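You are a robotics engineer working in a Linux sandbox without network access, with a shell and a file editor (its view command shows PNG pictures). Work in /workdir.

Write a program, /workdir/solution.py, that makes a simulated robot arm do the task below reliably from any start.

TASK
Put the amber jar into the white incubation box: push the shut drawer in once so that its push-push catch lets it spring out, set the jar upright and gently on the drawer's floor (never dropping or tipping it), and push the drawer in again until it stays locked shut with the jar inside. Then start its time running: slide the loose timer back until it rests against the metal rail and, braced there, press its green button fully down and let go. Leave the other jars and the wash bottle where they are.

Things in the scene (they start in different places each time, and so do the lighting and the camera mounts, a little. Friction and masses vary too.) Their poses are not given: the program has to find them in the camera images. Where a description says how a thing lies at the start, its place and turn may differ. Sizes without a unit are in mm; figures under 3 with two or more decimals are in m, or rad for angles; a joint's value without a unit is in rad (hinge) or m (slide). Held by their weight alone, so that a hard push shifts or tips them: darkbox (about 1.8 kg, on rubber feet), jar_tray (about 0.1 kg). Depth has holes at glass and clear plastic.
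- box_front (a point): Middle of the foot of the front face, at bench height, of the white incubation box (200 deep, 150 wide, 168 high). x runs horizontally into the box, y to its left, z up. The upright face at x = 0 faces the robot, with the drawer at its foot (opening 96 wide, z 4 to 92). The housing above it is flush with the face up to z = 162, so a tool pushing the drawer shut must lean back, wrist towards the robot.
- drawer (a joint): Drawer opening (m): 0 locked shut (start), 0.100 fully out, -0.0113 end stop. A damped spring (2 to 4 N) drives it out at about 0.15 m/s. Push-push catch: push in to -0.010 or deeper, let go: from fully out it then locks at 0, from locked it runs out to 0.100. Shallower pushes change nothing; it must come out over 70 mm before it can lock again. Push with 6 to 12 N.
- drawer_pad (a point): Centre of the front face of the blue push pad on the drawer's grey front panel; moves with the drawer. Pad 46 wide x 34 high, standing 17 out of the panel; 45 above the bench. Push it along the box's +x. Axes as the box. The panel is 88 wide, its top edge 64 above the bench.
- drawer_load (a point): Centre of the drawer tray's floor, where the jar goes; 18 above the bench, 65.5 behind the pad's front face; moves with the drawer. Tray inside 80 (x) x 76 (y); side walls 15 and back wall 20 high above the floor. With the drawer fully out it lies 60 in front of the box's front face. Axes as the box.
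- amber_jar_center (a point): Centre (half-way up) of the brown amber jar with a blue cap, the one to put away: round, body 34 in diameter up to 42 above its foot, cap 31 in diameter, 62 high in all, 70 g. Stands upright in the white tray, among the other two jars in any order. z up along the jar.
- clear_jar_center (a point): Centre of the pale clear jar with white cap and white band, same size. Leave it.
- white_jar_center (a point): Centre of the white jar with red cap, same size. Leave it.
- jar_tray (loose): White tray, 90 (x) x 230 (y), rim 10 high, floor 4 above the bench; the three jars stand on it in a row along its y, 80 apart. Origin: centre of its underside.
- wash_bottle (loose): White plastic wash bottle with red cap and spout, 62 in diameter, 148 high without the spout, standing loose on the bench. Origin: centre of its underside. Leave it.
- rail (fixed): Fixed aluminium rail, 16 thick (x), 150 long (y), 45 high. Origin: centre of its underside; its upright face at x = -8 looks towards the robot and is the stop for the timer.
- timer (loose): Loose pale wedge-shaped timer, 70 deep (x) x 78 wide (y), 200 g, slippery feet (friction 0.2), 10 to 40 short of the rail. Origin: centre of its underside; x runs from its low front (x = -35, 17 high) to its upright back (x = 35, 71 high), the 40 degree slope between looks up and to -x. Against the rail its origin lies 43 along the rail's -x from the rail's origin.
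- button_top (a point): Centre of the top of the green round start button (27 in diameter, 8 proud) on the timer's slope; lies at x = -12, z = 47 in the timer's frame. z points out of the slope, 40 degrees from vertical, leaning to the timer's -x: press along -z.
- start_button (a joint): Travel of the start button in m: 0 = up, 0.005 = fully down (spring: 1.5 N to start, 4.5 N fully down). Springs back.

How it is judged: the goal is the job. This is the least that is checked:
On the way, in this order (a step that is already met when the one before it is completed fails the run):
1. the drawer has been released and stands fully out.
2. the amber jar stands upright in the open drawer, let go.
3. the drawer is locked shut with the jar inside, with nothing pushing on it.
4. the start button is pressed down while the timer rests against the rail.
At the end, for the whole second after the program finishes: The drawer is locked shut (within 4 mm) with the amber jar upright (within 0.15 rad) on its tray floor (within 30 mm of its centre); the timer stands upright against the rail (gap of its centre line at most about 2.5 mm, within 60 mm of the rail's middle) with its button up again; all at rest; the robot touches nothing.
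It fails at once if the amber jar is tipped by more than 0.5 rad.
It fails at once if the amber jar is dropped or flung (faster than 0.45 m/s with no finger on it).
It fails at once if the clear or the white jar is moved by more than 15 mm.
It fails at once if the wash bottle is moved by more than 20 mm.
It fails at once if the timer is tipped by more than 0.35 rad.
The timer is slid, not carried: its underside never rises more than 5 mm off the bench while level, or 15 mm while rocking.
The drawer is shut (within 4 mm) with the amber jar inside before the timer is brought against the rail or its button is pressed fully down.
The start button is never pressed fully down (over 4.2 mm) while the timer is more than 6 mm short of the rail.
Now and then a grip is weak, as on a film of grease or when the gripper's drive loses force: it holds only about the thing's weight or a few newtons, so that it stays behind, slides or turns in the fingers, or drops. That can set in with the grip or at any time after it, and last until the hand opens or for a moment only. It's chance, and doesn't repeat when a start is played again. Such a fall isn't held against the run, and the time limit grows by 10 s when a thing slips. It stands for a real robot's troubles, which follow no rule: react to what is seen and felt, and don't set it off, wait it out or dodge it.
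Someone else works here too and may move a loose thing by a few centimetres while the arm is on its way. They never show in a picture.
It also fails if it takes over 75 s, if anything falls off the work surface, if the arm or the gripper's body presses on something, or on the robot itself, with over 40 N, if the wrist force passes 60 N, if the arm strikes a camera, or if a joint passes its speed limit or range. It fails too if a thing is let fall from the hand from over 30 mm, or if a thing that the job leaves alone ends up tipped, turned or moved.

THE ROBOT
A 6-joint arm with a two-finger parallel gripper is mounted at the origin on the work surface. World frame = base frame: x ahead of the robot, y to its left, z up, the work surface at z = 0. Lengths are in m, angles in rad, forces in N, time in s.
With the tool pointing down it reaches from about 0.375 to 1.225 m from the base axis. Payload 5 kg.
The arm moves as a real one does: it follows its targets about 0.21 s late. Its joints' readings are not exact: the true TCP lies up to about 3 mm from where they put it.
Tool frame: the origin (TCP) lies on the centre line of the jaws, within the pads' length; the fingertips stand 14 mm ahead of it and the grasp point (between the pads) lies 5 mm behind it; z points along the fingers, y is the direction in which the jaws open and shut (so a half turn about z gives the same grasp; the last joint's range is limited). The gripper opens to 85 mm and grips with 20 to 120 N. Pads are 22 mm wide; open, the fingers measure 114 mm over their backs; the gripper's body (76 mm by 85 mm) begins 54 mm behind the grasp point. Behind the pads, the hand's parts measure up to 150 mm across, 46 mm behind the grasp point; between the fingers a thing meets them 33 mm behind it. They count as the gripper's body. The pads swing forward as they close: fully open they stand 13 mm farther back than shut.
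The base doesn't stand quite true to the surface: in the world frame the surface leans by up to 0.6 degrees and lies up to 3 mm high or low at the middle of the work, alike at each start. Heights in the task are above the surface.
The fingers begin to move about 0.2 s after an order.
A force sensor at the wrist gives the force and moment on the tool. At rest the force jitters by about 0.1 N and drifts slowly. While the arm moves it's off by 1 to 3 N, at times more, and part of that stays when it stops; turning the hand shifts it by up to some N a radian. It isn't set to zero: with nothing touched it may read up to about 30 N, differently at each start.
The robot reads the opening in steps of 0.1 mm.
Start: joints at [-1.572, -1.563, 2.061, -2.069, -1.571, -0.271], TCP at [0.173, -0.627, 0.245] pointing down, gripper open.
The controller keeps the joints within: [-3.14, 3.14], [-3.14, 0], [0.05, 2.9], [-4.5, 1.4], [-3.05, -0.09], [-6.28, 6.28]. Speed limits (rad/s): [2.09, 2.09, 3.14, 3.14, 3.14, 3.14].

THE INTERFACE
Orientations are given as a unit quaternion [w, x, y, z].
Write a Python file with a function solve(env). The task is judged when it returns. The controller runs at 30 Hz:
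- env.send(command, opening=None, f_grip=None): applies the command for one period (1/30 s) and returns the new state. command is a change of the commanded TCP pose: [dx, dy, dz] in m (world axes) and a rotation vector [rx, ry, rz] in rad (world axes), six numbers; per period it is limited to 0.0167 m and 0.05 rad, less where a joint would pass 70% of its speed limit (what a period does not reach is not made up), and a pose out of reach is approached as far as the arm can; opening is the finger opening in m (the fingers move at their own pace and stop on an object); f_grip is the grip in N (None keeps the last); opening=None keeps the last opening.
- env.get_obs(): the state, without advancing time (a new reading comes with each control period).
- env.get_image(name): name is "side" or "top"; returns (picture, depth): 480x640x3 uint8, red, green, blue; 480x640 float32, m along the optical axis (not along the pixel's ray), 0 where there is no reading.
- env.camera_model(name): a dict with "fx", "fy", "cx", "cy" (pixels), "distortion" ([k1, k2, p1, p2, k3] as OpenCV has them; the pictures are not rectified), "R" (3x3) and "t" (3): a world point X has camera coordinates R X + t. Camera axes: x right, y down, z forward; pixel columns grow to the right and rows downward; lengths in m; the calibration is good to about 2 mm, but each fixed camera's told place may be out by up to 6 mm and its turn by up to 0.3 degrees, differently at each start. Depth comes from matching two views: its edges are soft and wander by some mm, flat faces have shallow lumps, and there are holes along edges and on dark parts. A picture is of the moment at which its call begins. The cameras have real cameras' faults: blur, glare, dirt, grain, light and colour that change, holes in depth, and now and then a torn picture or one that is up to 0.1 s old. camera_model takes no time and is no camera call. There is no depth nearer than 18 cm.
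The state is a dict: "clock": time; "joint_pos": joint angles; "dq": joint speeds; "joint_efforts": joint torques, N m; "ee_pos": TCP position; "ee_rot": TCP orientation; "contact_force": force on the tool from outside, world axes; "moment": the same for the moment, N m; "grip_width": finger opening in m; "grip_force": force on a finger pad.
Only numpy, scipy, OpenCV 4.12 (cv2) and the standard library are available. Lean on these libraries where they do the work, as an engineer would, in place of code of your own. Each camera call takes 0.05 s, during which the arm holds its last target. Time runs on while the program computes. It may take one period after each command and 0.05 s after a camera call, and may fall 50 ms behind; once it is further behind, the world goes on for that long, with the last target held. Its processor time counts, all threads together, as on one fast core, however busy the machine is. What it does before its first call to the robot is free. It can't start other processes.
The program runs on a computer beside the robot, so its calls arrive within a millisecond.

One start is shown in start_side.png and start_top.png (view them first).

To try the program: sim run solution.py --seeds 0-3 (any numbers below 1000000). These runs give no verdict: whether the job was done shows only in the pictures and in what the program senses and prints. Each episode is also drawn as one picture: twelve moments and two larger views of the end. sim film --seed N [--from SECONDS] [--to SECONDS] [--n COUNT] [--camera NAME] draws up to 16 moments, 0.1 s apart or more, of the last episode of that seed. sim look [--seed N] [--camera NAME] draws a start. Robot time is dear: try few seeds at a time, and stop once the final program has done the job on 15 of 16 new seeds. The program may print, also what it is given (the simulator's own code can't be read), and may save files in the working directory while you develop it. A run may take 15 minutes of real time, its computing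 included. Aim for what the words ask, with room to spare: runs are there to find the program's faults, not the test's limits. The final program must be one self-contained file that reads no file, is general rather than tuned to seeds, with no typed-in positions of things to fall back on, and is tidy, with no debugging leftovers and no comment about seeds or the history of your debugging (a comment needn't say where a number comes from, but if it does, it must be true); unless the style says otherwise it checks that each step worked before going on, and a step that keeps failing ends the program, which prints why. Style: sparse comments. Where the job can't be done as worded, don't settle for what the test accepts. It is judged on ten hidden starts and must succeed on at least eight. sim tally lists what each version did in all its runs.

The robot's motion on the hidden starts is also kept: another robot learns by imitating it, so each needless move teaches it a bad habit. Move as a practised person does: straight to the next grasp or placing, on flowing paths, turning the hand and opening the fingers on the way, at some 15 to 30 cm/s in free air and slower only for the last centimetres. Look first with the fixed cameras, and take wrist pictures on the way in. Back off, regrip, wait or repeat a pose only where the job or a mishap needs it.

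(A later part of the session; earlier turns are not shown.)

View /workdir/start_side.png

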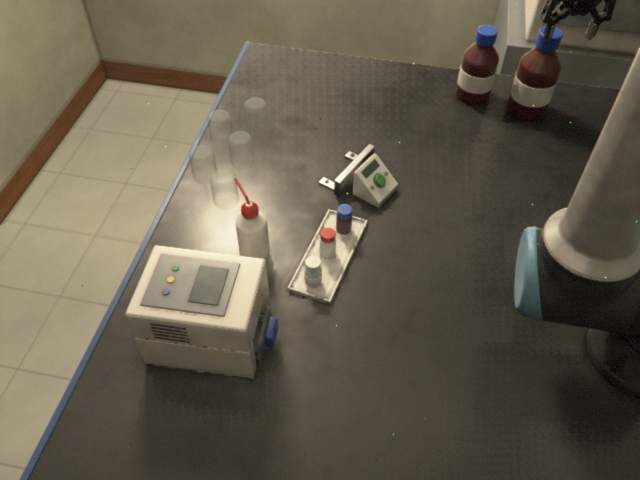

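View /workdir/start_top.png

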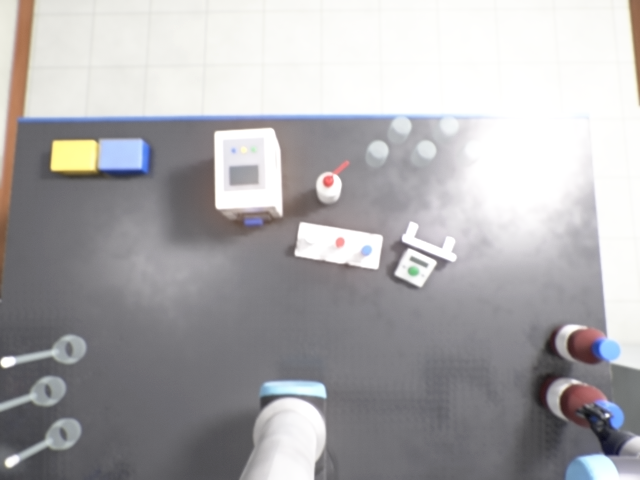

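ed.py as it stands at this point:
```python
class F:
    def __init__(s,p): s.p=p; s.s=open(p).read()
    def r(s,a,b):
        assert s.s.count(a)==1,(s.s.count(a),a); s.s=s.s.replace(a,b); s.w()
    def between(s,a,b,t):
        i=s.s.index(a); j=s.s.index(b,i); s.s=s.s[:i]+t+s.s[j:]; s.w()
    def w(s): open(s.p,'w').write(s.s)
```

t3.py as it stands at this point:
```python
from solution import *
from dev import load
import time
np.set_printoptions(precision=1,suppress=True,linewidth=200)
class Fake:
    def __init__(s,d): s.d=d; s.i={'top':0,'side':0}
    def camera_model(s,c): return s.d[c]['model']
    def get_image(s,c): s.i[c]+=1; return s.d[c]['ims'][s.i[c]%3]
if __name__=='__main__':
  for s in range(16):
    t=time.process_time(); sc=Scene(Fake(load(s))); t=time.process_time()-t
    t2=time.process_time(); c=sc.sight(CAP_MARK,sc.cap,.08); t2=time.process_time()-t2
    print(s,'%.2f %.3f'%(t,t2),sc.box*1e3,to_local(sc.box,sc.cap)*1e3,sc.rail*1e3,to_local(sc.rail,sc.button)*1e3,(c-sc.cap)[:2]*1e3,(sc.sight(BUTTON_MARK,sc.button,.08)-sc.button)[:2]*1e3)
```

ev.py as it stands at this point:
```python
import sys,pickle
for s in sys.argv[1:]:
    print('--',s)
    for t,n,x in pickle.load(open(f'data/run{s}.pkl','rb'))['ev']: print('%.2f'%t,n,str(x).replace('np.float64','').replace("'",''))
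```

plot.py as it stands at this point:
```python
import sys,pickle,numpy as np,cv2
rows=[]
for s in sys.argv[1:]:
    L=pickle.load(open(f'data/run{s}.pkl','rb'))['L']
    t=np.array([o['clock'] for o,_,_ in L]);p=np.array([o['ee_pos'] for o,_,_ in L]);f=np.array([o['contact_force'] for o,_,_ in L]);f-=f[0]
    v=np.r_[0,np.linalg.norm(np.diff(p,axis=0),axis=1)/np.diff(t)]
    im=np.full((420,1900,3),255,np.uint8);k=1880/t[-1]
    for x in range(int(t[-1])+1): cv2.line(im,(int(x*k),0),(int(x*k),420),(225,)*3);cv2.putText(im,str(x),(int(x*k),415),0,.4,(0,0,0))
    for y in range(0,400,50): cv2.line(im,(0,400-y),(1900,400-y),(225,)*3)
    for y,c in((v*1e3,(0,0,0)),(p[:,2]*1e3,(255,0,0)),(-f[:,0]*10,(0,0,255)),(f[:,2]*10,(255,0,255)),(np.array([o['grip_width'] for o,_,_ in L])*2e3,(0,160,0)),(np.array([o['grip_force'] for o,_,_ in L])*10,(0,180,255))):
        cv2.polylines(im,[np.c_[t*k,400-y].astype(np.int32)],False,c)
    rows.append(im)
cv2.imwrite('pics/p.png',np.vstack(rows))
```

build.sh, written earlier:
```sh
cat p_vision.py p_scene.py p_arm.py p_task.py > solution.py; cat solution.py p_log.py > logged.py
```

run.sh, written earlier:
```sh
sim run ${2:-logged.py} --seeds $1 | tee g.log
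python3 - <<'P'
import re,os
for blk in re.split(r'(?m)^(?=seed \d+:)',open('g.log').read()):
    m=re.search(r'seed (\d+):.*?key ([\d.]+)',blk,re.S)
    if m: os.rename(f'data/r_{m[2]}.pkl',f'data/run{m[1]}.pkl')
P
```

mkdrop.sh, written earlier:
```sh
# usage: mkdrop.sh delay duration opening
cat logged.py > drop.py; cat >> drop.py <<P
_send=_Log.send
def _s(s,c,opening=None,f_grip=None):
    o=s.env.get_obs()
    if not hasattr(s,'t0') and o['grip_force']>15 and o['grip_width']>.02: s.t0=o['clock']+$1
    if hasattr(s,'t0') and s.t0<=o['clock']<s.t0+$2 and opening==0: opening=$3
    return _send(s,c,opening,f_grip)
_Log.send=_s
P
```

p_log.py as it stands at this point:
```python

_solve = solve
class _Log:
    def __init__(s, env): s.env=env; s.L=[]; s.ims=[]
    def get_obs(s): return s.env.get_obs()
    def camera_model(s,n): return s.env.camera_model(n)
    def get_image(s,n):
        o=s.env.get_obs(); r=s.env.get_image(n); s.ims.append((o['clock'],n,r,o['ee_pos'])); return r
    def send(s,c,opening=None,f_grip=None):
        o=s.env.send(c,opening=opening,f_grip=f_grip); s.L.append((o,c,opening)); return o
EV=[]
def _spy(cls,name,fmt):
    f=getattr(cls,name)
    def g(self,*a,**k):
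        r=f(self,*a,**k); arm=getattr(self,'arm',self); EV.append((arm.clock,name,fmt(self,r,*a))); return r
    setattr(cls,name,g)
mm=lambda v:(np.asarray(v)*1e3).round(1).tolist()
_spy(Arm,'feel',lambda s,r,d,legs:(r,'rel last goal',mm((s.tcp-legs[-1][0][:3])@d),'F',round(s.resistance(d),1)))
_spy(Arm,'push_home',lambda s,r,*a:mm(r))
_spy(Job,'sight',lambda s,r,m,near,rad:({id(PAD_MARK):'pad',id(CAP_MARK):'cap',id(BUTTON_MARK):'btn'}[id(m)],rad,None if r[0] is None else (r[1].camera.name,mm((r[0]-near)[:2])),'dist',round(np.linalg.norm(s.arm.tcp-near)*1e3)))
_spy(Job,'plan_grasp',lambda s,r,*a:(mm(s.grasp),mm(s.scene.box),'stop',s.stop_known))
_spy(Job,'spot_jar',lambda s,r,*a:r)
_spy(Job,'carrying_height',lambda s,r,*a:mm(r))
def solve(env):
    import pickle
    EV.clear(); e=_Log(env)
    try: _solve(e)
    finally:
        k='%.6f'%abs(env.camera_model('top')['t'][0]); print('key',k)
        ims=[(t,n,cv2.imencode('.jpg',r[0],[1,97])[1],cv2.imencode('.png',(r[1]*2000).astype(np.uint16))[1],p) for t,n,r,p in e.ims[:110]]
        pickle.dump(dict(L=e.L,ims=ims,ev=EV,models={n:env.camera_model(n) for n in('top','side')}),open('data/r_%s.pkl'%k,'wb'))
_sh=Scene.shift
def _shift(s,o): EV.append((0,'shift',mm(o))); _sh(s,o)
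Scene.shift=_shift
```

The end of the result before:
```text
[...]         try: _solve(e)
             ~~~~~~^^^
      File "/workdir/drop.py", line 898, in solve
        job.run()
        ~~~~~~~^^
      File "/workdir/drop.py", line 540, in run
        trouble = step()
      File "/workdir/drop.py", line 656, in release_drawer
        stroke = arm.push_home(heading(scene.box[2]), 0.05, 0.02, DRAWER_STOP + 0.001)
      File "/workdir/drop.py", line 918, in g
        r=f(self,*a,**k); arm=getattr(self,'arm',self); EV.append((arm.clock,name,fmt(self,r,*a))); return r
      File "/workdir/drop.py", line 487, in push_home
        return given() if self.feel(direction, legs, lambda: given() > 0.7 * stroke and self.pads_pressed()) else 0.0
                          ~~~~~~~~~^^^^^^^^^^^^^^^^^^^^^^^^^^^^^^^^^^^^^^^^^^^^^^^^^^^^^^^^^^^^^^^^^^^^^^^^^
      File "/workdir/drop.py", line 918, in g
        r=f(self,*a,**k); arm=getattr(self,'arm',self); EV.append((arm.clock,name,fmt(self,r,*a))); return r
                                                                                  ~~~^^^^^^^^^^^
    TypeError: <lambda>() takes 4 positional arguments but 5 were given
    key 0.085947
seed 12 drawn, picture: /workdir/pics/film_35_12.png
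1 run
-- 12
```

```bash
cd /workdir; python3 - <<'E'
from ed import F
f=F('p_log.py')
f.r("arm=getattr(self,'arm',self); EV.append((arm.clock,name,fmt(self,r,*a))); return r","arm=getattr(self,'arm',self)\n        try: EV.append((arm.clock,name,fmt(self,r,*a)))\n        except Exception as e: EV.append((arm.clock,name,repr(e)))\n        return r")
f.r("lambda s,r,d,legs:","lambda s,r,d,legs,*a:")
E
sh build.sh; cat > t6.py <<'E'
from t3 import *
from collections import Counter
rng=np.random.default_rng(0);C=Counter();T=[]
for s in range(16):
    d=load(s); env=Fake(d); env.get_obs=lambda:d['obs']
    j=Job(env); j.survey(); c0=j.scene.cap.copy(); j.arm.go=lambda *a:None; j.set_jar_down=lambda p:None
    for k in range(8):
        c=c0+(to_bench(j.scene.box,LOAD)-c0)*rng.random()+rng.normal(0,.025,3); fl=j.scene.floor_under(c); c[2]=fl+.017
        j.scene.cap=c; j.lying_yaw=rng.uniform(-3.14,3.14)
        body=c-np.linspace(0,.045,4)[:,None]*heading(j.lying_yaw)
        if apart(j.scene.obstacles()[:,None],body).min()<.015: continue
        t=time.process_time()
        try:
            j.plan_grasp(); r='direct'
            if j.grasp[4]!=RIGHTING_LEAN: j.lay_jar_in_the_open(); r='relocate'
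        except Failed as e: r=str(e)
        T.append(time.process_time()-t); C[r,fl]+=1
print(C,max(T))
E
python3 t6.py && sh mkdrop.sh 1.35 0.3 0.04 && sh run.sh 12 drop.py; python3 ev.py 12 | grep -v "0.06,"
```

```text
Counter({('relocate', 0.0): 33, ('relocate', 0.004): 20, ('direct', 0.0): 9, ('there is no free place to stand the amber jar up', 0.0): 5, ('there is no room to grasp the amber jar', 0.0): 5, ('there is no room to grasp the amber jar', np.float64(0.018)): 2, ('direct', 0.004): 2}) 0.20210172300000018
seed 12: ran (40.08 s, 0.49 s of it while the program computed)
  peaks (forces smoothed over 0.04 s; joint_speed as a share of its limit): {'wrist_N': 11.26, 'joint_speed': 0.42}
  printed:
    15.6 s: the jar does not stand in the drawer
    The jar is locked in the box and the timer is started.
    key 0.085947
seed 12 drawn, picture: /workdir/pics/film_36_12.png
1 run
-- 12
7.03 feel (True, rel last goal, -2.3, F, (2.2))
7.03 push_home 13.0
0.00 shift [-1.4, 0.1, -0.0]
7.03 plan_grasp ([525.3, -100.1, 43.6, -64.0, 436.3], [614.4, 281.7, -64.0], stop, np.True_)
8.47 sight (cap, 0.07, (side, [0.7, -0.5]), dist, 223)
8.68 sight (cap, 0.07, (top, [-0.5, 0.6]), dist, 173)
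8.90 sight (cap, 0.07, (top, [-0.5, 0.6]), dist, 123)
8.98 sight (pad, 0.007, (side, [-0.9, -0.6]), dist, 318)
9.10 sight (cap, 0.07, (side, [0.8, -0.4]), dist, 88)
9.32 sight (cap, 0.07, (side, [0.8, -0.5]), dist, 66)
10.13 feel (False, rel last goal, -4.4, F, (-0.6))
10.53 carrying_height 137.0
12.62 feel (True, rel last goal, -88.5, F, (0.3))
14.55 sight (cap, 0.024, None, dist, 102)
14.68 sight (cap, 0.024, None, dist, 104)
14.82 sight (cap, 0.024, None, dist, 105)
14.95 sight (cap, 0.024, None, dist, 106)
15.08 sight (cap, 0.024, None, dist, 107)
15.22 sight (cap, 0.024, None, dist, 107)
15.35 sight (cap, 0.024, None, dist, 107)
15.48 sight (cap, 0.024, None, dist, 107)
15.62 sight (cap, 0.024, None, dist, 107)
16.68 spot_jar (array([0.54535017, 0.13218672, 0.055     ]), None)
16.95 spot_jar (array([0.54533453, 0.13225991, 0.055     ]), None)
16.95 plan_grasp ([547.9, 132.1, 39.6, -64.0, 436.3], [614.4, 281.7, -64.0], stop, np.True_)
17.75 sight (cap, 0.07, (side, [0.1, -0.1]), dist, 202)
17.97 sight (cap, 0.07, (side, [0.1, -0.1]), dist, 187)
18.18 sight (cap, 0.07, (side, [0.1, -0.0]), dist, 153)
18.40 sight (cap, 0.07, (side, [0.1, 0.0]), dist, 103)
20.22 feel (False, rel last goal, -1.6, F, (0.1))
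20.62 carrying_height 133.6
23.77 feel (True, rel last goal, -9.4, F, (3.1))
25.20 sight (cap, 0.024, (side, [-0.8, 0.8]), dist, 102)
27.90 feel (True, rel last goal, -2.0, F, (3.3))
30.10 sight (btn, 0.09, (side, [0.9, -0.8]), dist, 258)
30.32 sight (btn, 0.09, (top, [-1.3, 1.5]), dist, 207)
30.53 sight (btn, 0.09, (top, [-1.1, 1.1]), dist, 156)
30.62 sight (pad, 0.007, (side, [-1.2, -0.6]), dist, 523)
30.73 sight (btn, 0.09, (top, [-1.4, 1.1]), dist, 117)
30.95 sight (btn, 0.09, None, dist, 86)
33.37 feel (True, rel last goal, -12.3, F, (7.8))
36.87 feel (True, rel last goal, -2.4, F, (3.8))
36.87 push_home 5.6
37.90 sight (btn, 0.012, None, dist, 88)
37.93 sight (btn, 0.012, None, dist, 88)
37.97 sight (btn, 0.012, None, dist, 89)
38.00 sight (btn, 0.012, None, dist, 89)
38.03 sight (btn, 0.012, None, dist, 89)
38.07 sight (btn, 0.012, None, dist, 89)
38.10 sight (btn, 0.012, None, dist, 89)
38.13 sight (btn, 0.012, None, dist, 89)
38.17 sight (btn, 0.012, None, dist, 89)
38.20 sight (btn, 0.012, None, dist, 89)
38.23 sight (btn, 0.012, (top, [1.9, -1.6]), dist, 89)
```

```bash
cd /workdir; python3 - <<'E'
from ed import F
f=F('p_task.py')
f.r('''            return self.sight(mark, place, within)[0] is not None
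''','''            return any(camera.shoot().spot(mark, place, within) is not None
                       for camera in (self.scene.side, self.scene.top))
''')
f.r('''meets early, and let go."""''','''meets early. False if it fell."""''')
f.r('''        arm.open_to(NARROW_OPENING)
''','''        arm.open_to(NARROW_OPENING)
        return held > EMPTY
''')
f.r('''        self.set_jar_down(place())
''','''        if not self.set_jar_down(place()):
            return "the jar slipped out of the fingers"
''')
f.r("product((0.06, 0.11, 0.17), (0, 0.8, -0.8, 1.6, -1.6), range(8))","product((0.06, 0.11, 0.17), (0, 1, -1, 2, -2, 3), range(8))")
f.r("yaw = self.grasp[3] + swing","yaw = wrap(self.grasp[3] + swing)")
E
cat >> p_log.py <<'E'
_spy(Job,'shows',lambda s,r,m,p,w:(r,w,LAST[0]))
LAST=[None]; _sp=View.spot
def _spot(s,m,near,rad):
    r=_sp(s,m,near,rad); LAST[0]=None if r is None else (s.camera.name,mm((r-near)[:2])); return r
View.spot=_spot
E
sh build.sh; sh mkdrop.sh 0.9 0.3 0.04 && sh run.sh 12 drop.py; python3 ev.py 12 | grep -v "sight"; sh mkdrop.sh 0.0 0.3 0.04 && sh run.sh 13 drop.py; python3 ev.py 13 | grep -v "sight"
```

```text
seed 12: ran (40.35 s, 0.3 s of it while the program computed)
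  peaks (forces smoothed over 0.04 s; joint_speed as a share of its limit): {'wrist_N': 11.28, 'joint_speed': 0.42}
  printed:
    12.3 s: the jar slipped out of the fingers
    The jar is locked in the box and the timer is started.
    key 0.085947
seed 12 drawn, picture: /workdir/pics/film_37_12.png
1 run
-- 12
7.03 feel (True, rel last goal, -2.3, F, (2.2))
7.03 push_home 13.0
0.00 shift [-1.4, 0.1, -0.0]
7.03 plan_grasp ([525.3, -100.1, 43.6, -64.0, 436.3], [614.4, 281.7, -64.0], stop, np.True_)
8.98 shows (True, 0.007, (side, [-0.9, -0.6]))
10.13 feel (False, rel last goal, -4.4, F, (-0.6))
10.53 carrying_height 137.0
13.12 spot_jar (array([0.54513257, 0.18301546, 0.017     ]), (-1.775431415950103))
13.38 spot_jar (array([0.54476951, 0.18315681, 0.017     ]), (-1.7797606281117087))
13.38 plan_grasp ([549.0, 203.2, 22.5, -1779.8, -959.9], [614.4, 281.7, -64.0], stop, np.True_)
18.28 feel (False, rel last goal, -1.6, F, (-0.2))
24.60 feel (True, rel last goal, -13.5, F, (12.9))
26.00 shows (True, 0.024, (side, [7.0, 1.1]))
28.70 feel (True, rel last goal, -2.0, F, (3.2))
31.42 shows (True, 0.007, (side, [-1.2, -0.7]))
34.17 feel (True, rel last goal, -12.3, F, (7.5))
37.67 feel (True, rel last goal, -2.4, F, (4.2))
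37.67 push_home 5.6
38.70 shows (True, 0.012, (side, [4.1, -3.4]))
seed 13: ran (29.87 s, 0.2 s of it while the program computed)
  peaks (forces smoothed over 0.04 s; joint_speed as a share of its limit): {'wrist_N': 11.09, 'joint_speed': 0.38}; upsets: ['darkbox was moved 32 mm at 3.8 s']
  printed:
    10.8 s: the grip on the jar was weak
    The jar is locked in the box and the timer is started.
    key 0.066639
seed 13 drawn, picture: /workdir/pics/film_38_13.png
1 run
-- 13
6.80 feel (True, rel last goal, -2.5, F, (3.0))
6.80 push_home 12.8
0.00 shift [-2.3, 0.1, -0.0]
6.80 plan_grasp ([494.0, 61.0, 43.6, -54.3, 436.3], [623.4, 209.7, -54.3], stop, np.True_)
7.92 shows (True, 0.007, (top, [3.8, 0.2]))
9.07 feel (False, rel last goal, -4.4, F, (-0.1))
9.47 carrying_height 133.6
10.03 feel (True, rel last goal, -13.9, F, (18.3))
10.50 feel (True, rel last goal, -14.1, F, (9.2))
11.13 feel (False, rel last goal, -2.5, F, (-0.1))
11.53 carrying_height 133.6
14.75 feel (True, rel last goal, -9.8, F, (6.1))
16.18 shows (True, 0.024, (side, [-0.6, 1.0]))
18.88 feel (True, rel last goal, -2.0, F, (3.3))
21.23 shows (True, 0.007, (side, [0.1, -0.0]))
23.78 feel (True, rel last goal, -13.6, F, (5.9))
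27.32 feel (True, rel last goal, -2.4, F, (2.5))
27.32 push_home 5.6
28.32 shows (True, 0.012, (side, [2.6, -3.0]))
```

```bash
cd /workdir; sim film --seed 12 --from 12 --to 27 --n 16; ls -t pics | head -2; cp pics/$(ls -t pics | head -1) pics/last.png; python3 plot.py 12 13
```

View /workdir/pics/last.png

View /workdir/pics/p.png

```bash
cd /workdir; cat p_task.py
```

```text
picture: /workdir/pics/part_1_12.png
part_1_12.png
film_38_13.png
```

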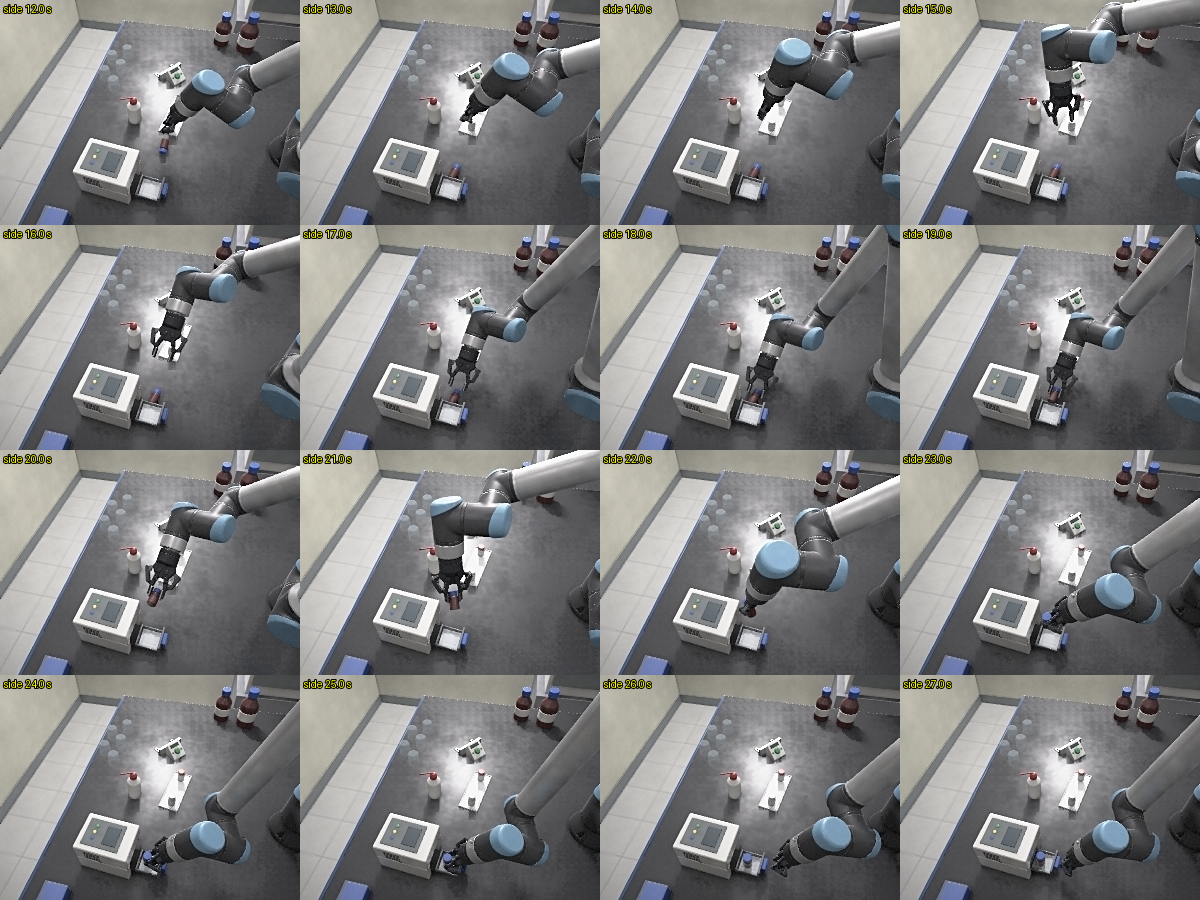

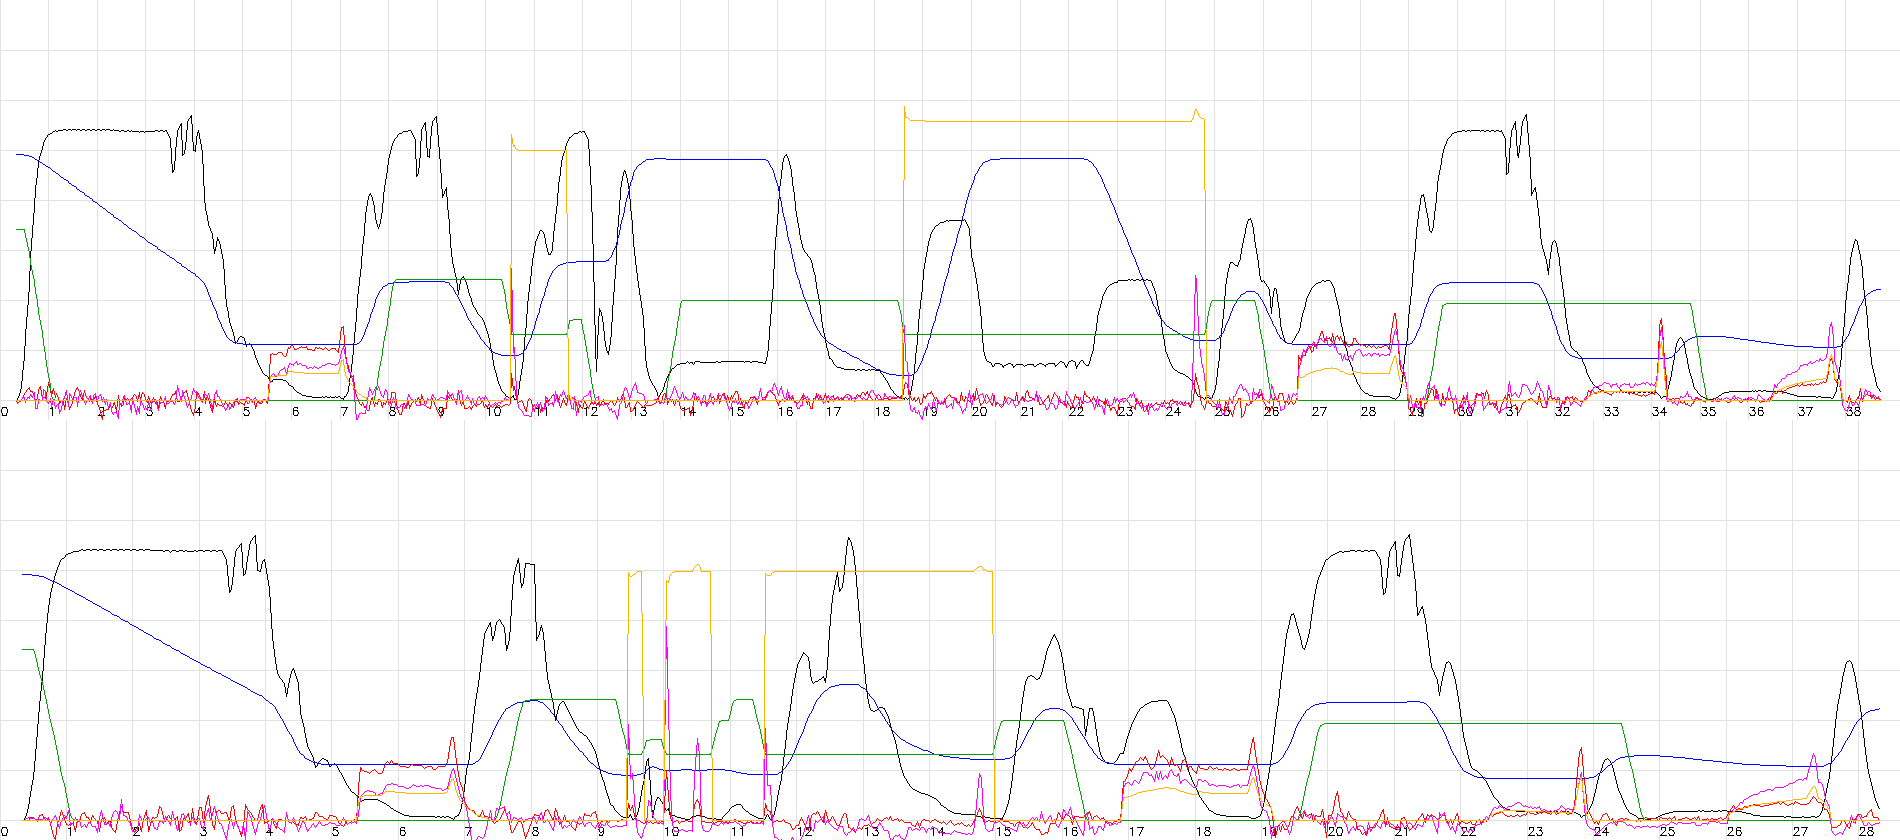

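```text


# ---------------------------------------------------------------- the job

# Points of the tool: between the pads, and the fingertips' leading edge when shut and when spread.
GRASP_POINT = np.array([0.0, 0.0, -0.006])
SHUT_EDGE = np.array([0.011, 0.0, 0.014])
SPREAD_EDGE = np.array([0.011, 0.0, 0.011])
SPREAD, JAR_OPENING, NARROW_OPENING = 0.048, 0.060, 0.050
GRASP_HEIGHT, TRAVEL_HEIGHT, ABOVE_ALL = 0.045, 0.118, 0.24
# Below these openings the fingers hold only the cap, or nothing.
ON_CAP, EMPTY = 0.0314, 0.02


def backed_off(grasp, rise):
    """A pose on the slanting way in to a grasp, which keeps the jar in view."""
    return shifted(grasp, rise * (UP - np.clip(1.4 * grasp[4], -0.6, 0.6) * heading(grasp[3])))


def lying_grasp(cap, yaw, lean, along=0.023):
    """A grasp on a jar that lies with its cap towards `yaw`; a negative lean puts the wrist over the cap."""
    tips = cap + (along - CAP_Z) * heading(yaw) + (0.011 * abs(np.sin(lean)) - 0.0115) * UP
    return pose_for(tips, SHUT_EDGE * UP, wrap(yaw), lean)


def room_round(grasp, obstacles, opening):
    if not wrist_is_free(grasp):
        return -1.0
    near = obstacles[apart(obstacles, grasp) < (0.13 if grasp[4] == LEAN else 0.33)]
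    return min(hand_distance(near, backed_off(grasp, rise)[:3], hand(*grasp[3:]), opening) for rise in (0.0, 0.03))


class Job:
    """Each step returns None if it worked, or else what went wrong."""

    def __init__(self, env):
        self.env = env
        self.arm = Arm(env)
        self.scene = None
        self.drawer = 0.0
        self.stop_known = False
        self.grasp = self.foot = self.lying_yaw = None
        self.jar_lost = self.jar_between_fingers = False
        self.next_look = 0.0

    def run(self):
        for step in (self.survey, self.release_drawer, self.load_jar, self.shut_drawer, self.start_timer):
            for _ in range(5):
                trouble = step()
                if trouble is None:
                    break
                print(f"{self.arm.clock:.1f} s: {trouble}")
            else:
                raise Failed(f"{step.__name__} keeps failing: {trouble}")

    def survey(self):
        try:
            self.scene = Scene(self.env)
        except Failed as trouble:
            self.arm.wait(0.5)
            return str(trouble)

    def sight(self, mark, near, radius):
        """Where a mark is now, and the view that showed it."""
        for camera in (self.scene.side, self.scene.top):
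            if not self.arm.hides(near, camera):
                view = camera.shoot()
                seen = view.spot(mark, near, radius)
                if seen is not None and not self.arm.hides(seen, camera):
                    return seen, view
        return None, None

    def shows(self, mark, place, within):
        def there():
            return any(camera.shoot().spot(mark, place, within) is not None
                       for camera in (self.scene.side, self.scene.top))

        return there() or not self.arm.wait(1.0, there)

    def travel(self, goal, watch, speed=FAST, until=None):
        """Go to goal(), which `watch` keeps up to date over the last stretch."""
        arm = self.arm

        def stopped():
            return until is not None and until()

        def look_due():
            return arm.clock >= self.next_look and apart(arm.tcp, goal()) < 0.22

        while not np.allclose(arm.lead, goal()) and not stopped():
            aim = goal()
            arm.go(self.round_box(aim), speed, lambda: stopped() or look_due())
            if look_due():
                watch()
                self.next_look = arm.clock + 0.2
                if apart(goal(), aim) > 0.008 and np.linalg.norm(arm.tcp - aim[:3]) < 0.05:
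                    arm.halt()

    def round_box(self, goal):
        """The goal, or a point off the box's corner if the straight way would brush it."""
        box, lead = self.scene.box, self.arm.lead
        start, end = to_local(box, [lead[:3], goal[:3]])
        inner, outer = sorted([start, end], key=lambda p: abs(p[1]))
        if abs(inner[1]) > 0.075 or abs(outer[1]) < 0.09:
            return goal
        y = np.clip(outer[1], -0.17, 0.17)
        share = (y - start[1]) / (end[1] - start[1])
        corner = np.r_[to_bench(box, [-0.055, y, goal[2]]), (lead + share * (goal - lead))[3:]]
        return corner if start[0] + share * (end[0] - start[0]) > -0.04 else goal

    def follow_box(self, opening):
        """Whether the drawer is seen at this opening, allowing that the box was moved."""
        scene = self.scene
        pad = PAD_MID - [opening, 0, 0]
        expected = to_bench(scene.box, pad)
        seen, view = self.sight(PAD_MARK, expected, 0.06)
        if seen is None:
            return False
        if apart(seen, expected) > 0.007:
            box = fit_box(view, scene.box + np.r_[(seen - expected)[:2], 0.0])
            box[:2] += (seen - to_bench(box, pad))[:2]
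            if not lid_agrees(view, box):
                return False
            scene.box, self.stop_known = box, False
        return True

    def drawer_comes_to(self, opening):
        pad = to_bench(self.scene.box, PAD_MID - [opening, 0, 0])
        there = self.shows(PAD_MARK, pad, 0.007) or self.follow_box(opening)
        if there:
            self.drawer = opening
        return there

    def watch_box(self):
        self.follow_box(self.drawer)

    def watch_jar(self):
        if self.lying_yaw is None:
            seen, _ = self.sight(CAP_MARK, self.scene.cap, 0.07)
            if seen is not None and apart(seen, self.scene.cap) > 0.003 and not self.is_pad(seen):
                self.scene.cap = seen
                self.plan_grasp()

    def watch_timer(self):
        seen, _ = self.sight(BUTTON_MARK, self.scene.button, 0.09)
        if seen is not None and apart(seen, self.scene.button) > 0.003:
            self.scene.button = seen

    def is_pad(self, point):
        return apart(point, to_bench(self.scene.box, PAD_MID - [self.drawer, 0, 0])) < 0.027

    def at_pad(self, x, rise=0.0):
        box = self.scene.box
        return pose_for(to_bench(box, [x, 0, PAD[2] + rise]), SHUT_EDGE, box[2])

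    def leave_pad(self):
        self.arm.go(self.at_pad(PAD[0] - 0.02), 0.2)
        self.arm.go(self.at_pad(PAD[0] - 0.06, 0.062))

    def release_drawer(self):
        arm, scene = self.arm, self.scene
        arm.opening = 0.0
        self.travel(lambda: self.at_pad(PAD[0] - 0.075, 0.06), self.watch_box)
        self.travel(lambda: self.at_pad(PAD[0] - 0.042), self.watch_box, 0.18)
        self.travel(lambda: self.at_pad(PAD[0] - 0.008), self.watch_box, 0.06)
        stroke = arm.push_home(heading(scene.box[2]), 0.05, 0.02, DRAWER_STOP + 0.001)
        # Where the end stop is felt tells how far the cameras are off along the box.
        error = to_local(scene.box, arm.tcp + arm.axes @ SHUT_EDGE)[0] - PAD[0] - DRAWER_STOP
        self.stop_known = stroke > 0.008 and abs(error) < 0.01
        if self.stop_known:
            scene.shift(error * heading(scene.box[2]))
        self.plan_grasp()
        self.leave_pad()
        arm.opening = JAR_OPENING
        self.travel(self.above_jar, self.watch_jar)
        if not self.drawer_comes_to(DRAWER_OUT):
            return "the drawer did not spring out"

    def plan_grasp(self):
        scene, yaw = self.scene, self.lying_yaw
        obstacles = scene.obstacles()
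        if yaw is None:
            foot = scene.cap - CAP_Z * UP
            choices = [(pose_for(foot + GRASP_HEIGHT * UP, GRASP_POINT, scene.box[2] + t), 0.008 * abs(t))
                       for t in np.linspace(-1.4, 1.4, 15)]
        else:
            foot = scene.cap - CAP_Z * heading(yaw)
            choices = [(lying_grasp(scene.cap, yaw, RIGHTING_LEAN), -0.009)]
            choices += [(lying_grasp(scene.cap, yaw, lean, along), 0.002 * abs(lean))
                        for lean in (-0.4, 0.0, 0.4, 0.7) for along in (0.028, 0.014)]
        rooms = [min(room_round(grasp, obstacles, self.jar_opening()), 0.015) for grasp, _ in choices]
        if max(rooms) <= 0:
            raise Failed("there is no room to grasp the amber jar")
        merits = [room - cost if room > 0 else -1.0 for room, (_, cost) in zip(rooms, choices)]
        self.grasp = choices[np.argmax(merits)][0]
        self.foot = (foot - self.grasp[:3]) @ hand(*self.grasp[3:])

    def jar_opening(self):
        return JAR_OPENING if self.lying_yaw is None else NARROW_OPENING

    def above_jar(self):
        return backed_off(self.grasp, max(TRAVEL_HEIGHT - self.grasp[2], 0.075))

    def find_lost_jar(self):
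        arm, scene = self.arm, self.scene
        near = arm.tcp
        above = at_height(arm.lead, ABOVE_ALL)
        arm.go(above)
        for camera, aside in ((scene.side, 0.03), (scene.top, 0.25)):
            arm.go(shifted(above, [0, -aside, 0]))
            arm.arrive(0.02)
            before, misses = None, 0
            for _ in range(30):
                found = self.spot_jar(camera.shoot(2), near)
                if found and before and apart(found[0], before[0]) < 0.0012:
                    scene.cap, self.lying_yaw = found
                    return
                before, misses = found, misses + (found is None)
                if misses > 3:
                    break
                arm.wait(0.25)
        raise Failed("the amber jar was lost and is not to be seen at rest")

    def spot_jar(self, view, near):
        """The cap's centre and, if the jar lies, the way its cap points."""
        for floor in (LOAD[2], TRAY_FLOOR, 0.0):
            for height in (CAP_Z, JAR_RADIUS):
                for cap, size in view.spots(blueness, np.r_[near[:2], floor + height], 0.25):
                    if not 0.013 < size < 0.04 or self.is_pad(cap) or self.scene.floor_under(cap) < floor:
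                        continue
                    if height == CAP_Z:
                        return cap, None
                    body = view.spot((redness, 0.015, 0.055), cap, 0.055)
                    if body is not None and apart(body, cap) > 0.015:
                        return cap, np.arctan2(cap[1] - body[1], cap[0] - body[0])
        return None

    def grip_jar(self):
        arm, standing = self.arm, self.lying_yaw is None
        arm.opening = self.jar_opening()
        if not self.jar_between_fingers:
            if self.jar_lost:
                arm.go(at_height(self.above_jar(), ABOVE_ALL), 0.18)
            self.travel(self.above_jar, self.watch_jar)
            self.travel(lambda: backed_off(self.grasp, 0.035), self.watch_jar, 0.14)
        blocked = arm.feel(-UP, [(self.grasp, 0.03 if self.jar_lost else 0.08, 7.0)])
        self.jar_lost, self.jar_between_fingers = True, False
        if blocked:
            if standing or arm.tcp[2] > self.grasp[2] + 0.007:
                return False
            arm.go(shifted(arm.lead, 0.002 * UP), 0.03)
        arm.opening = 0.0
        arm.wait(0.7, lambda: arm.pad_force > 0.7 * GRIP or arm.width < EMPTY)
        if 0.027 < arm.width < 0.038:
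            return True
        arm.open_to(self.jar_opening())
        return False

    def set_jar_down(self, place):
        """Feel for the floor, which a jar that has slid in the fingers meets early. False if it fell."""
        arm = self.arm
        while (held := arm.width) > EMPTY:
            legs = [(0.045 if held < ON_CAP else 0.02, 0.12, 6.0), (0.003, 0.025, 3.0), (-0.009, 0.005, 1.5)]
            arm.feel(-UP, [(shifted(place, rise * UP), speed, force) for rise, speed, force in legs
                           if rise < 0 or place[2] + rise < arm.lead[2]], lambda: arm.width < held - 0.0015)
            if arm.width >= held - 0.0015:
                break
            arm.wait(0.2)
        arm.open_to(NARROW_OPENING)
        return held > EMPTY

    def lay_jar_in_the_open(self):
        """Move the held, lying jar to where the hand has room to stand it up."""
        arm, scene = self.arm, self.scene
        obstacles = scene.obstacles()
        for distance, swing, bearing in product((0.06, 0.11, 0.17), (0, 1, -1, 2, -2, 3), range(8)):
            cap = np.r_[(scene.cap + distance * heading(bearing * np.pi / 4))[:2], JAR_RADIUS]
            yaw = wrap(self.grasp[3] + swing)
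            place = pose_for(cap - CAP_Z * heading(yaw), self.foot, yaw, self.grasp[4])
            if scene.floor_under(place[:3], 0.045) == 0 and all(
                    room_round(pose, obstacles, NARROW_OPENING) > 0.025
                    for pose in (lying_grasp(cap, yaw, RIGHTING_LEAN), place)):
                break
        else:
            raise Failed("there is no free place to stand the amber jar up")
        arm.go(at_height(self.grasp, ABOVE_ALL))
        arm.go(at_height(place, ABOVE_ALL), 0.18)
        self.set_jar_down(place)

    def load_jar(self):
        arm, scene = self.arm, self.scene
        if self.jar_lost:
            self.find_lost_jar()
            if self.lying_yaw is None and apart(scene.cap, to_bench(scene.box, LOAD)) < 0.024:
                return None
            self.plan_grasp()
        if not self.grip_jar():
            return "the fingers missed the jar"
        standing = self.lying_yaw is None
        if not standing and self.grasp[4] != RIGHTING_LEAN:
            self.lay_jar_in_the_open()
            return "the fallen jar lay too close to other things"

        def place():
            if standing:
                return pose_for(to_bench(scene.box, LOAD), self.foot, scene.box[2])
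            return pose_for(to_bench(scene.box, LOAD + [0.006, 0, 0]), self.foot, scene.box[2],
                            RIGHTING_LEAN + np.pi / 2)

        def slipped():
            weak = arm.width < ON_CAP or arm.pad_force < 0.4 * GRIP
            return arm.width < EMPTY or (weak and apart(arm.tcp, self.grasp) < 0.004)

        height = self.carrying_height(place()) if standing else ABOVE_ALL
        if not slipped():
            arm.go(at_height(self.grasp, height), 0.18, slipped)
        self.travel(lambda: at_height(place(), height), self.watch_box, FAST if standing else 0.15, slipped)
        if slipped():
            arm.halt()
            arm.wait(0.2)
            if arm.width < EMPTY:
                return "the jar slipped out of the fingers"
            self.set_jar_down(self.grasp)
            self.jar_between_fingers = standing and arm.tcp[2] < self.grasp[2] + 0.034
            self.jar_lost = not self.jar_between_fingers
            return "the grip on the jar was weak"

        if not self.set_jar_down(place()):
            return "the jar slipped out of the fingers"
        arm.go(shifted(place(), 0.055 * UP - 0.02 * heading(scene.box[2])), 0.18)
        arm.go(self.before_open_drawer(0.055), 0.2)
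        arm.opening = 0.0
        arm.go(self.before_open_drawer(), 0.15)
        if not self.shows(CAP_MARK, to_bench(scene.box, LOAD + CAP_Z * UP), 0.024):
            return "the jar does not stand in the drawer"

    def carrying_height(self, place):
        """Tool height at which the jar's foot clears all that stands near its way."""
        points = self.scene.obstacles()
        way = np.linspace(self.grasp[:2], place[:2], 20)
        below = points[(apart(points[:, None], way).min(1) < 0.045) & (points[:, 2] < 0.08), 2]
        return below.max(initial=0.038) + 0.03 + place[2] - LOAD[2]

    def before_open_drawer(self, rise=0.0):
        return self.at_pad(PAD[0] - DRAWER_OUT - 0.024, rise)

    def shut_drawer(self):
        arm, scene = self.arm, self.scene
        arm.opening = 0.0
        if apart(arm.lead, self.before_open_drawer()) > 0.001:
            self.travel(lambda: self.before_open_drawer(0.06), self.watch_box)
        self.watch_box()
        self.travel(self.before_open_drawer, self.watch_box, 0.15)
        stop, margin = PAD[0] + DRAWER_STOP, 0.002 if self.stop_known else 0.006
        legs = [(PAD[0] - DRAWER_OUT + 0.005, 0.06, 12.0), (stop - margin - 0.008, 0.12, 12.0),
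                (stop - margin, 0.03, 6.0), (stop + margin, CREEP, 4.0)]
        arm.feel(heading(scene.box[2]), [(self.at_pad(x), speed, force) for x, speed, force in legs],
                 lambda: apart(arm.tcp, self.at_pad(stop)) < margin and arm.pads_pressed())
        self.leave_pad()
        arm.opening = SPREAD
        self.travel(self.above_timer, self.watch_timer)
        if not self.drawer_comes_to(0.0):
            return "the drawer did not lock"

    def at_timer(self, x):
        """Spread fingertips either side of the button, square to the rail, x beyond first touch."""
        yaw = self.scene.rail[2]
        return pose_for(self.scene.button + turn(yaw) @ (TIMER_SLOPE - BUTTON_MID + [x, 0, 0]), SPREAD_EDGE, yaw)

    def above_timer(self):
        return at_height(self.at_timer(-0.035), TRAVEL_HEIGHT)

    def brace_timer(self):
        """Slide the timer to the rail; returns its frame there, or None."""
        arm, rail = self.arm, self.scene.rail
        arm.opening = SPREAD
        self.travel(self.above_timer, self.watch_timer)
        self.travel(lambda: self.at_timer(-0.02), self.watch_timer, 0.16)
        y = np.clip(to_local(rail, self.scene.button)[1], -0.045, 0.045)
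        timer = np.r_[to_bench(rail, [TIMER_BRACED, y, 0])[:2], rail[2]]
        ahead = heading(rail[2])
        end = pose_for(to_bench(timer, TIMER_SLOPE), SPREAD_EDGE, rail[2])
        met = arm.feel(ahead, [(shifted(end, -0.009 * ahead), 0.05, 6.0), (shifted(end, 0.015 * ahead), 0.008, 2.5)])
        return timer if met and apart(arm.tcp, end) < 0.01 else None

    def start_timer(self):
        arm = self.arm
        timer = self.brace_timer()
        inward = turn(self.scene.rail[2]) @ BUTTON_AXIS
        if timer is None:
            arm.go(shifted(arm.lead, -0.04 * inward), 0.15)
            return "the timer did not come to the rail"
        # The leaning fingertips meet the button with their edge, so aim that a little up the slope.
        button = pose_for(to_bench(timer, BUTTON + [0.0035, 0, 0.003]), SHUT_EDGE, timer[2])
        arm.go(shifted(button, -0.008 * inward), 0.1)
        arm.arrive(0.012)
        arm.open_to(0.0)
        stroke = arm.push_home(inward, 0.022, 0.009, 0.005)
        arm.go(shifted(button, -0.07 * inward), 0.18)
        arm.arrive(0.001)
        if stroke < 0.0043:
            return "the button did not go fully down"
        if not self.shows(BUTTON_MARK, to_bench(timer, BUTTON_MID), 0.012):
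            return "the timer is not seen against the rail"


def solve(env):
    job = Job(env)
    try:
        job.run()
    except Failed as reason:
        job.arm.wait(0.6)
        print(f"Stopped: {reason}")
    else:
        print("The jar is locked in the box and the timer is started.")
```

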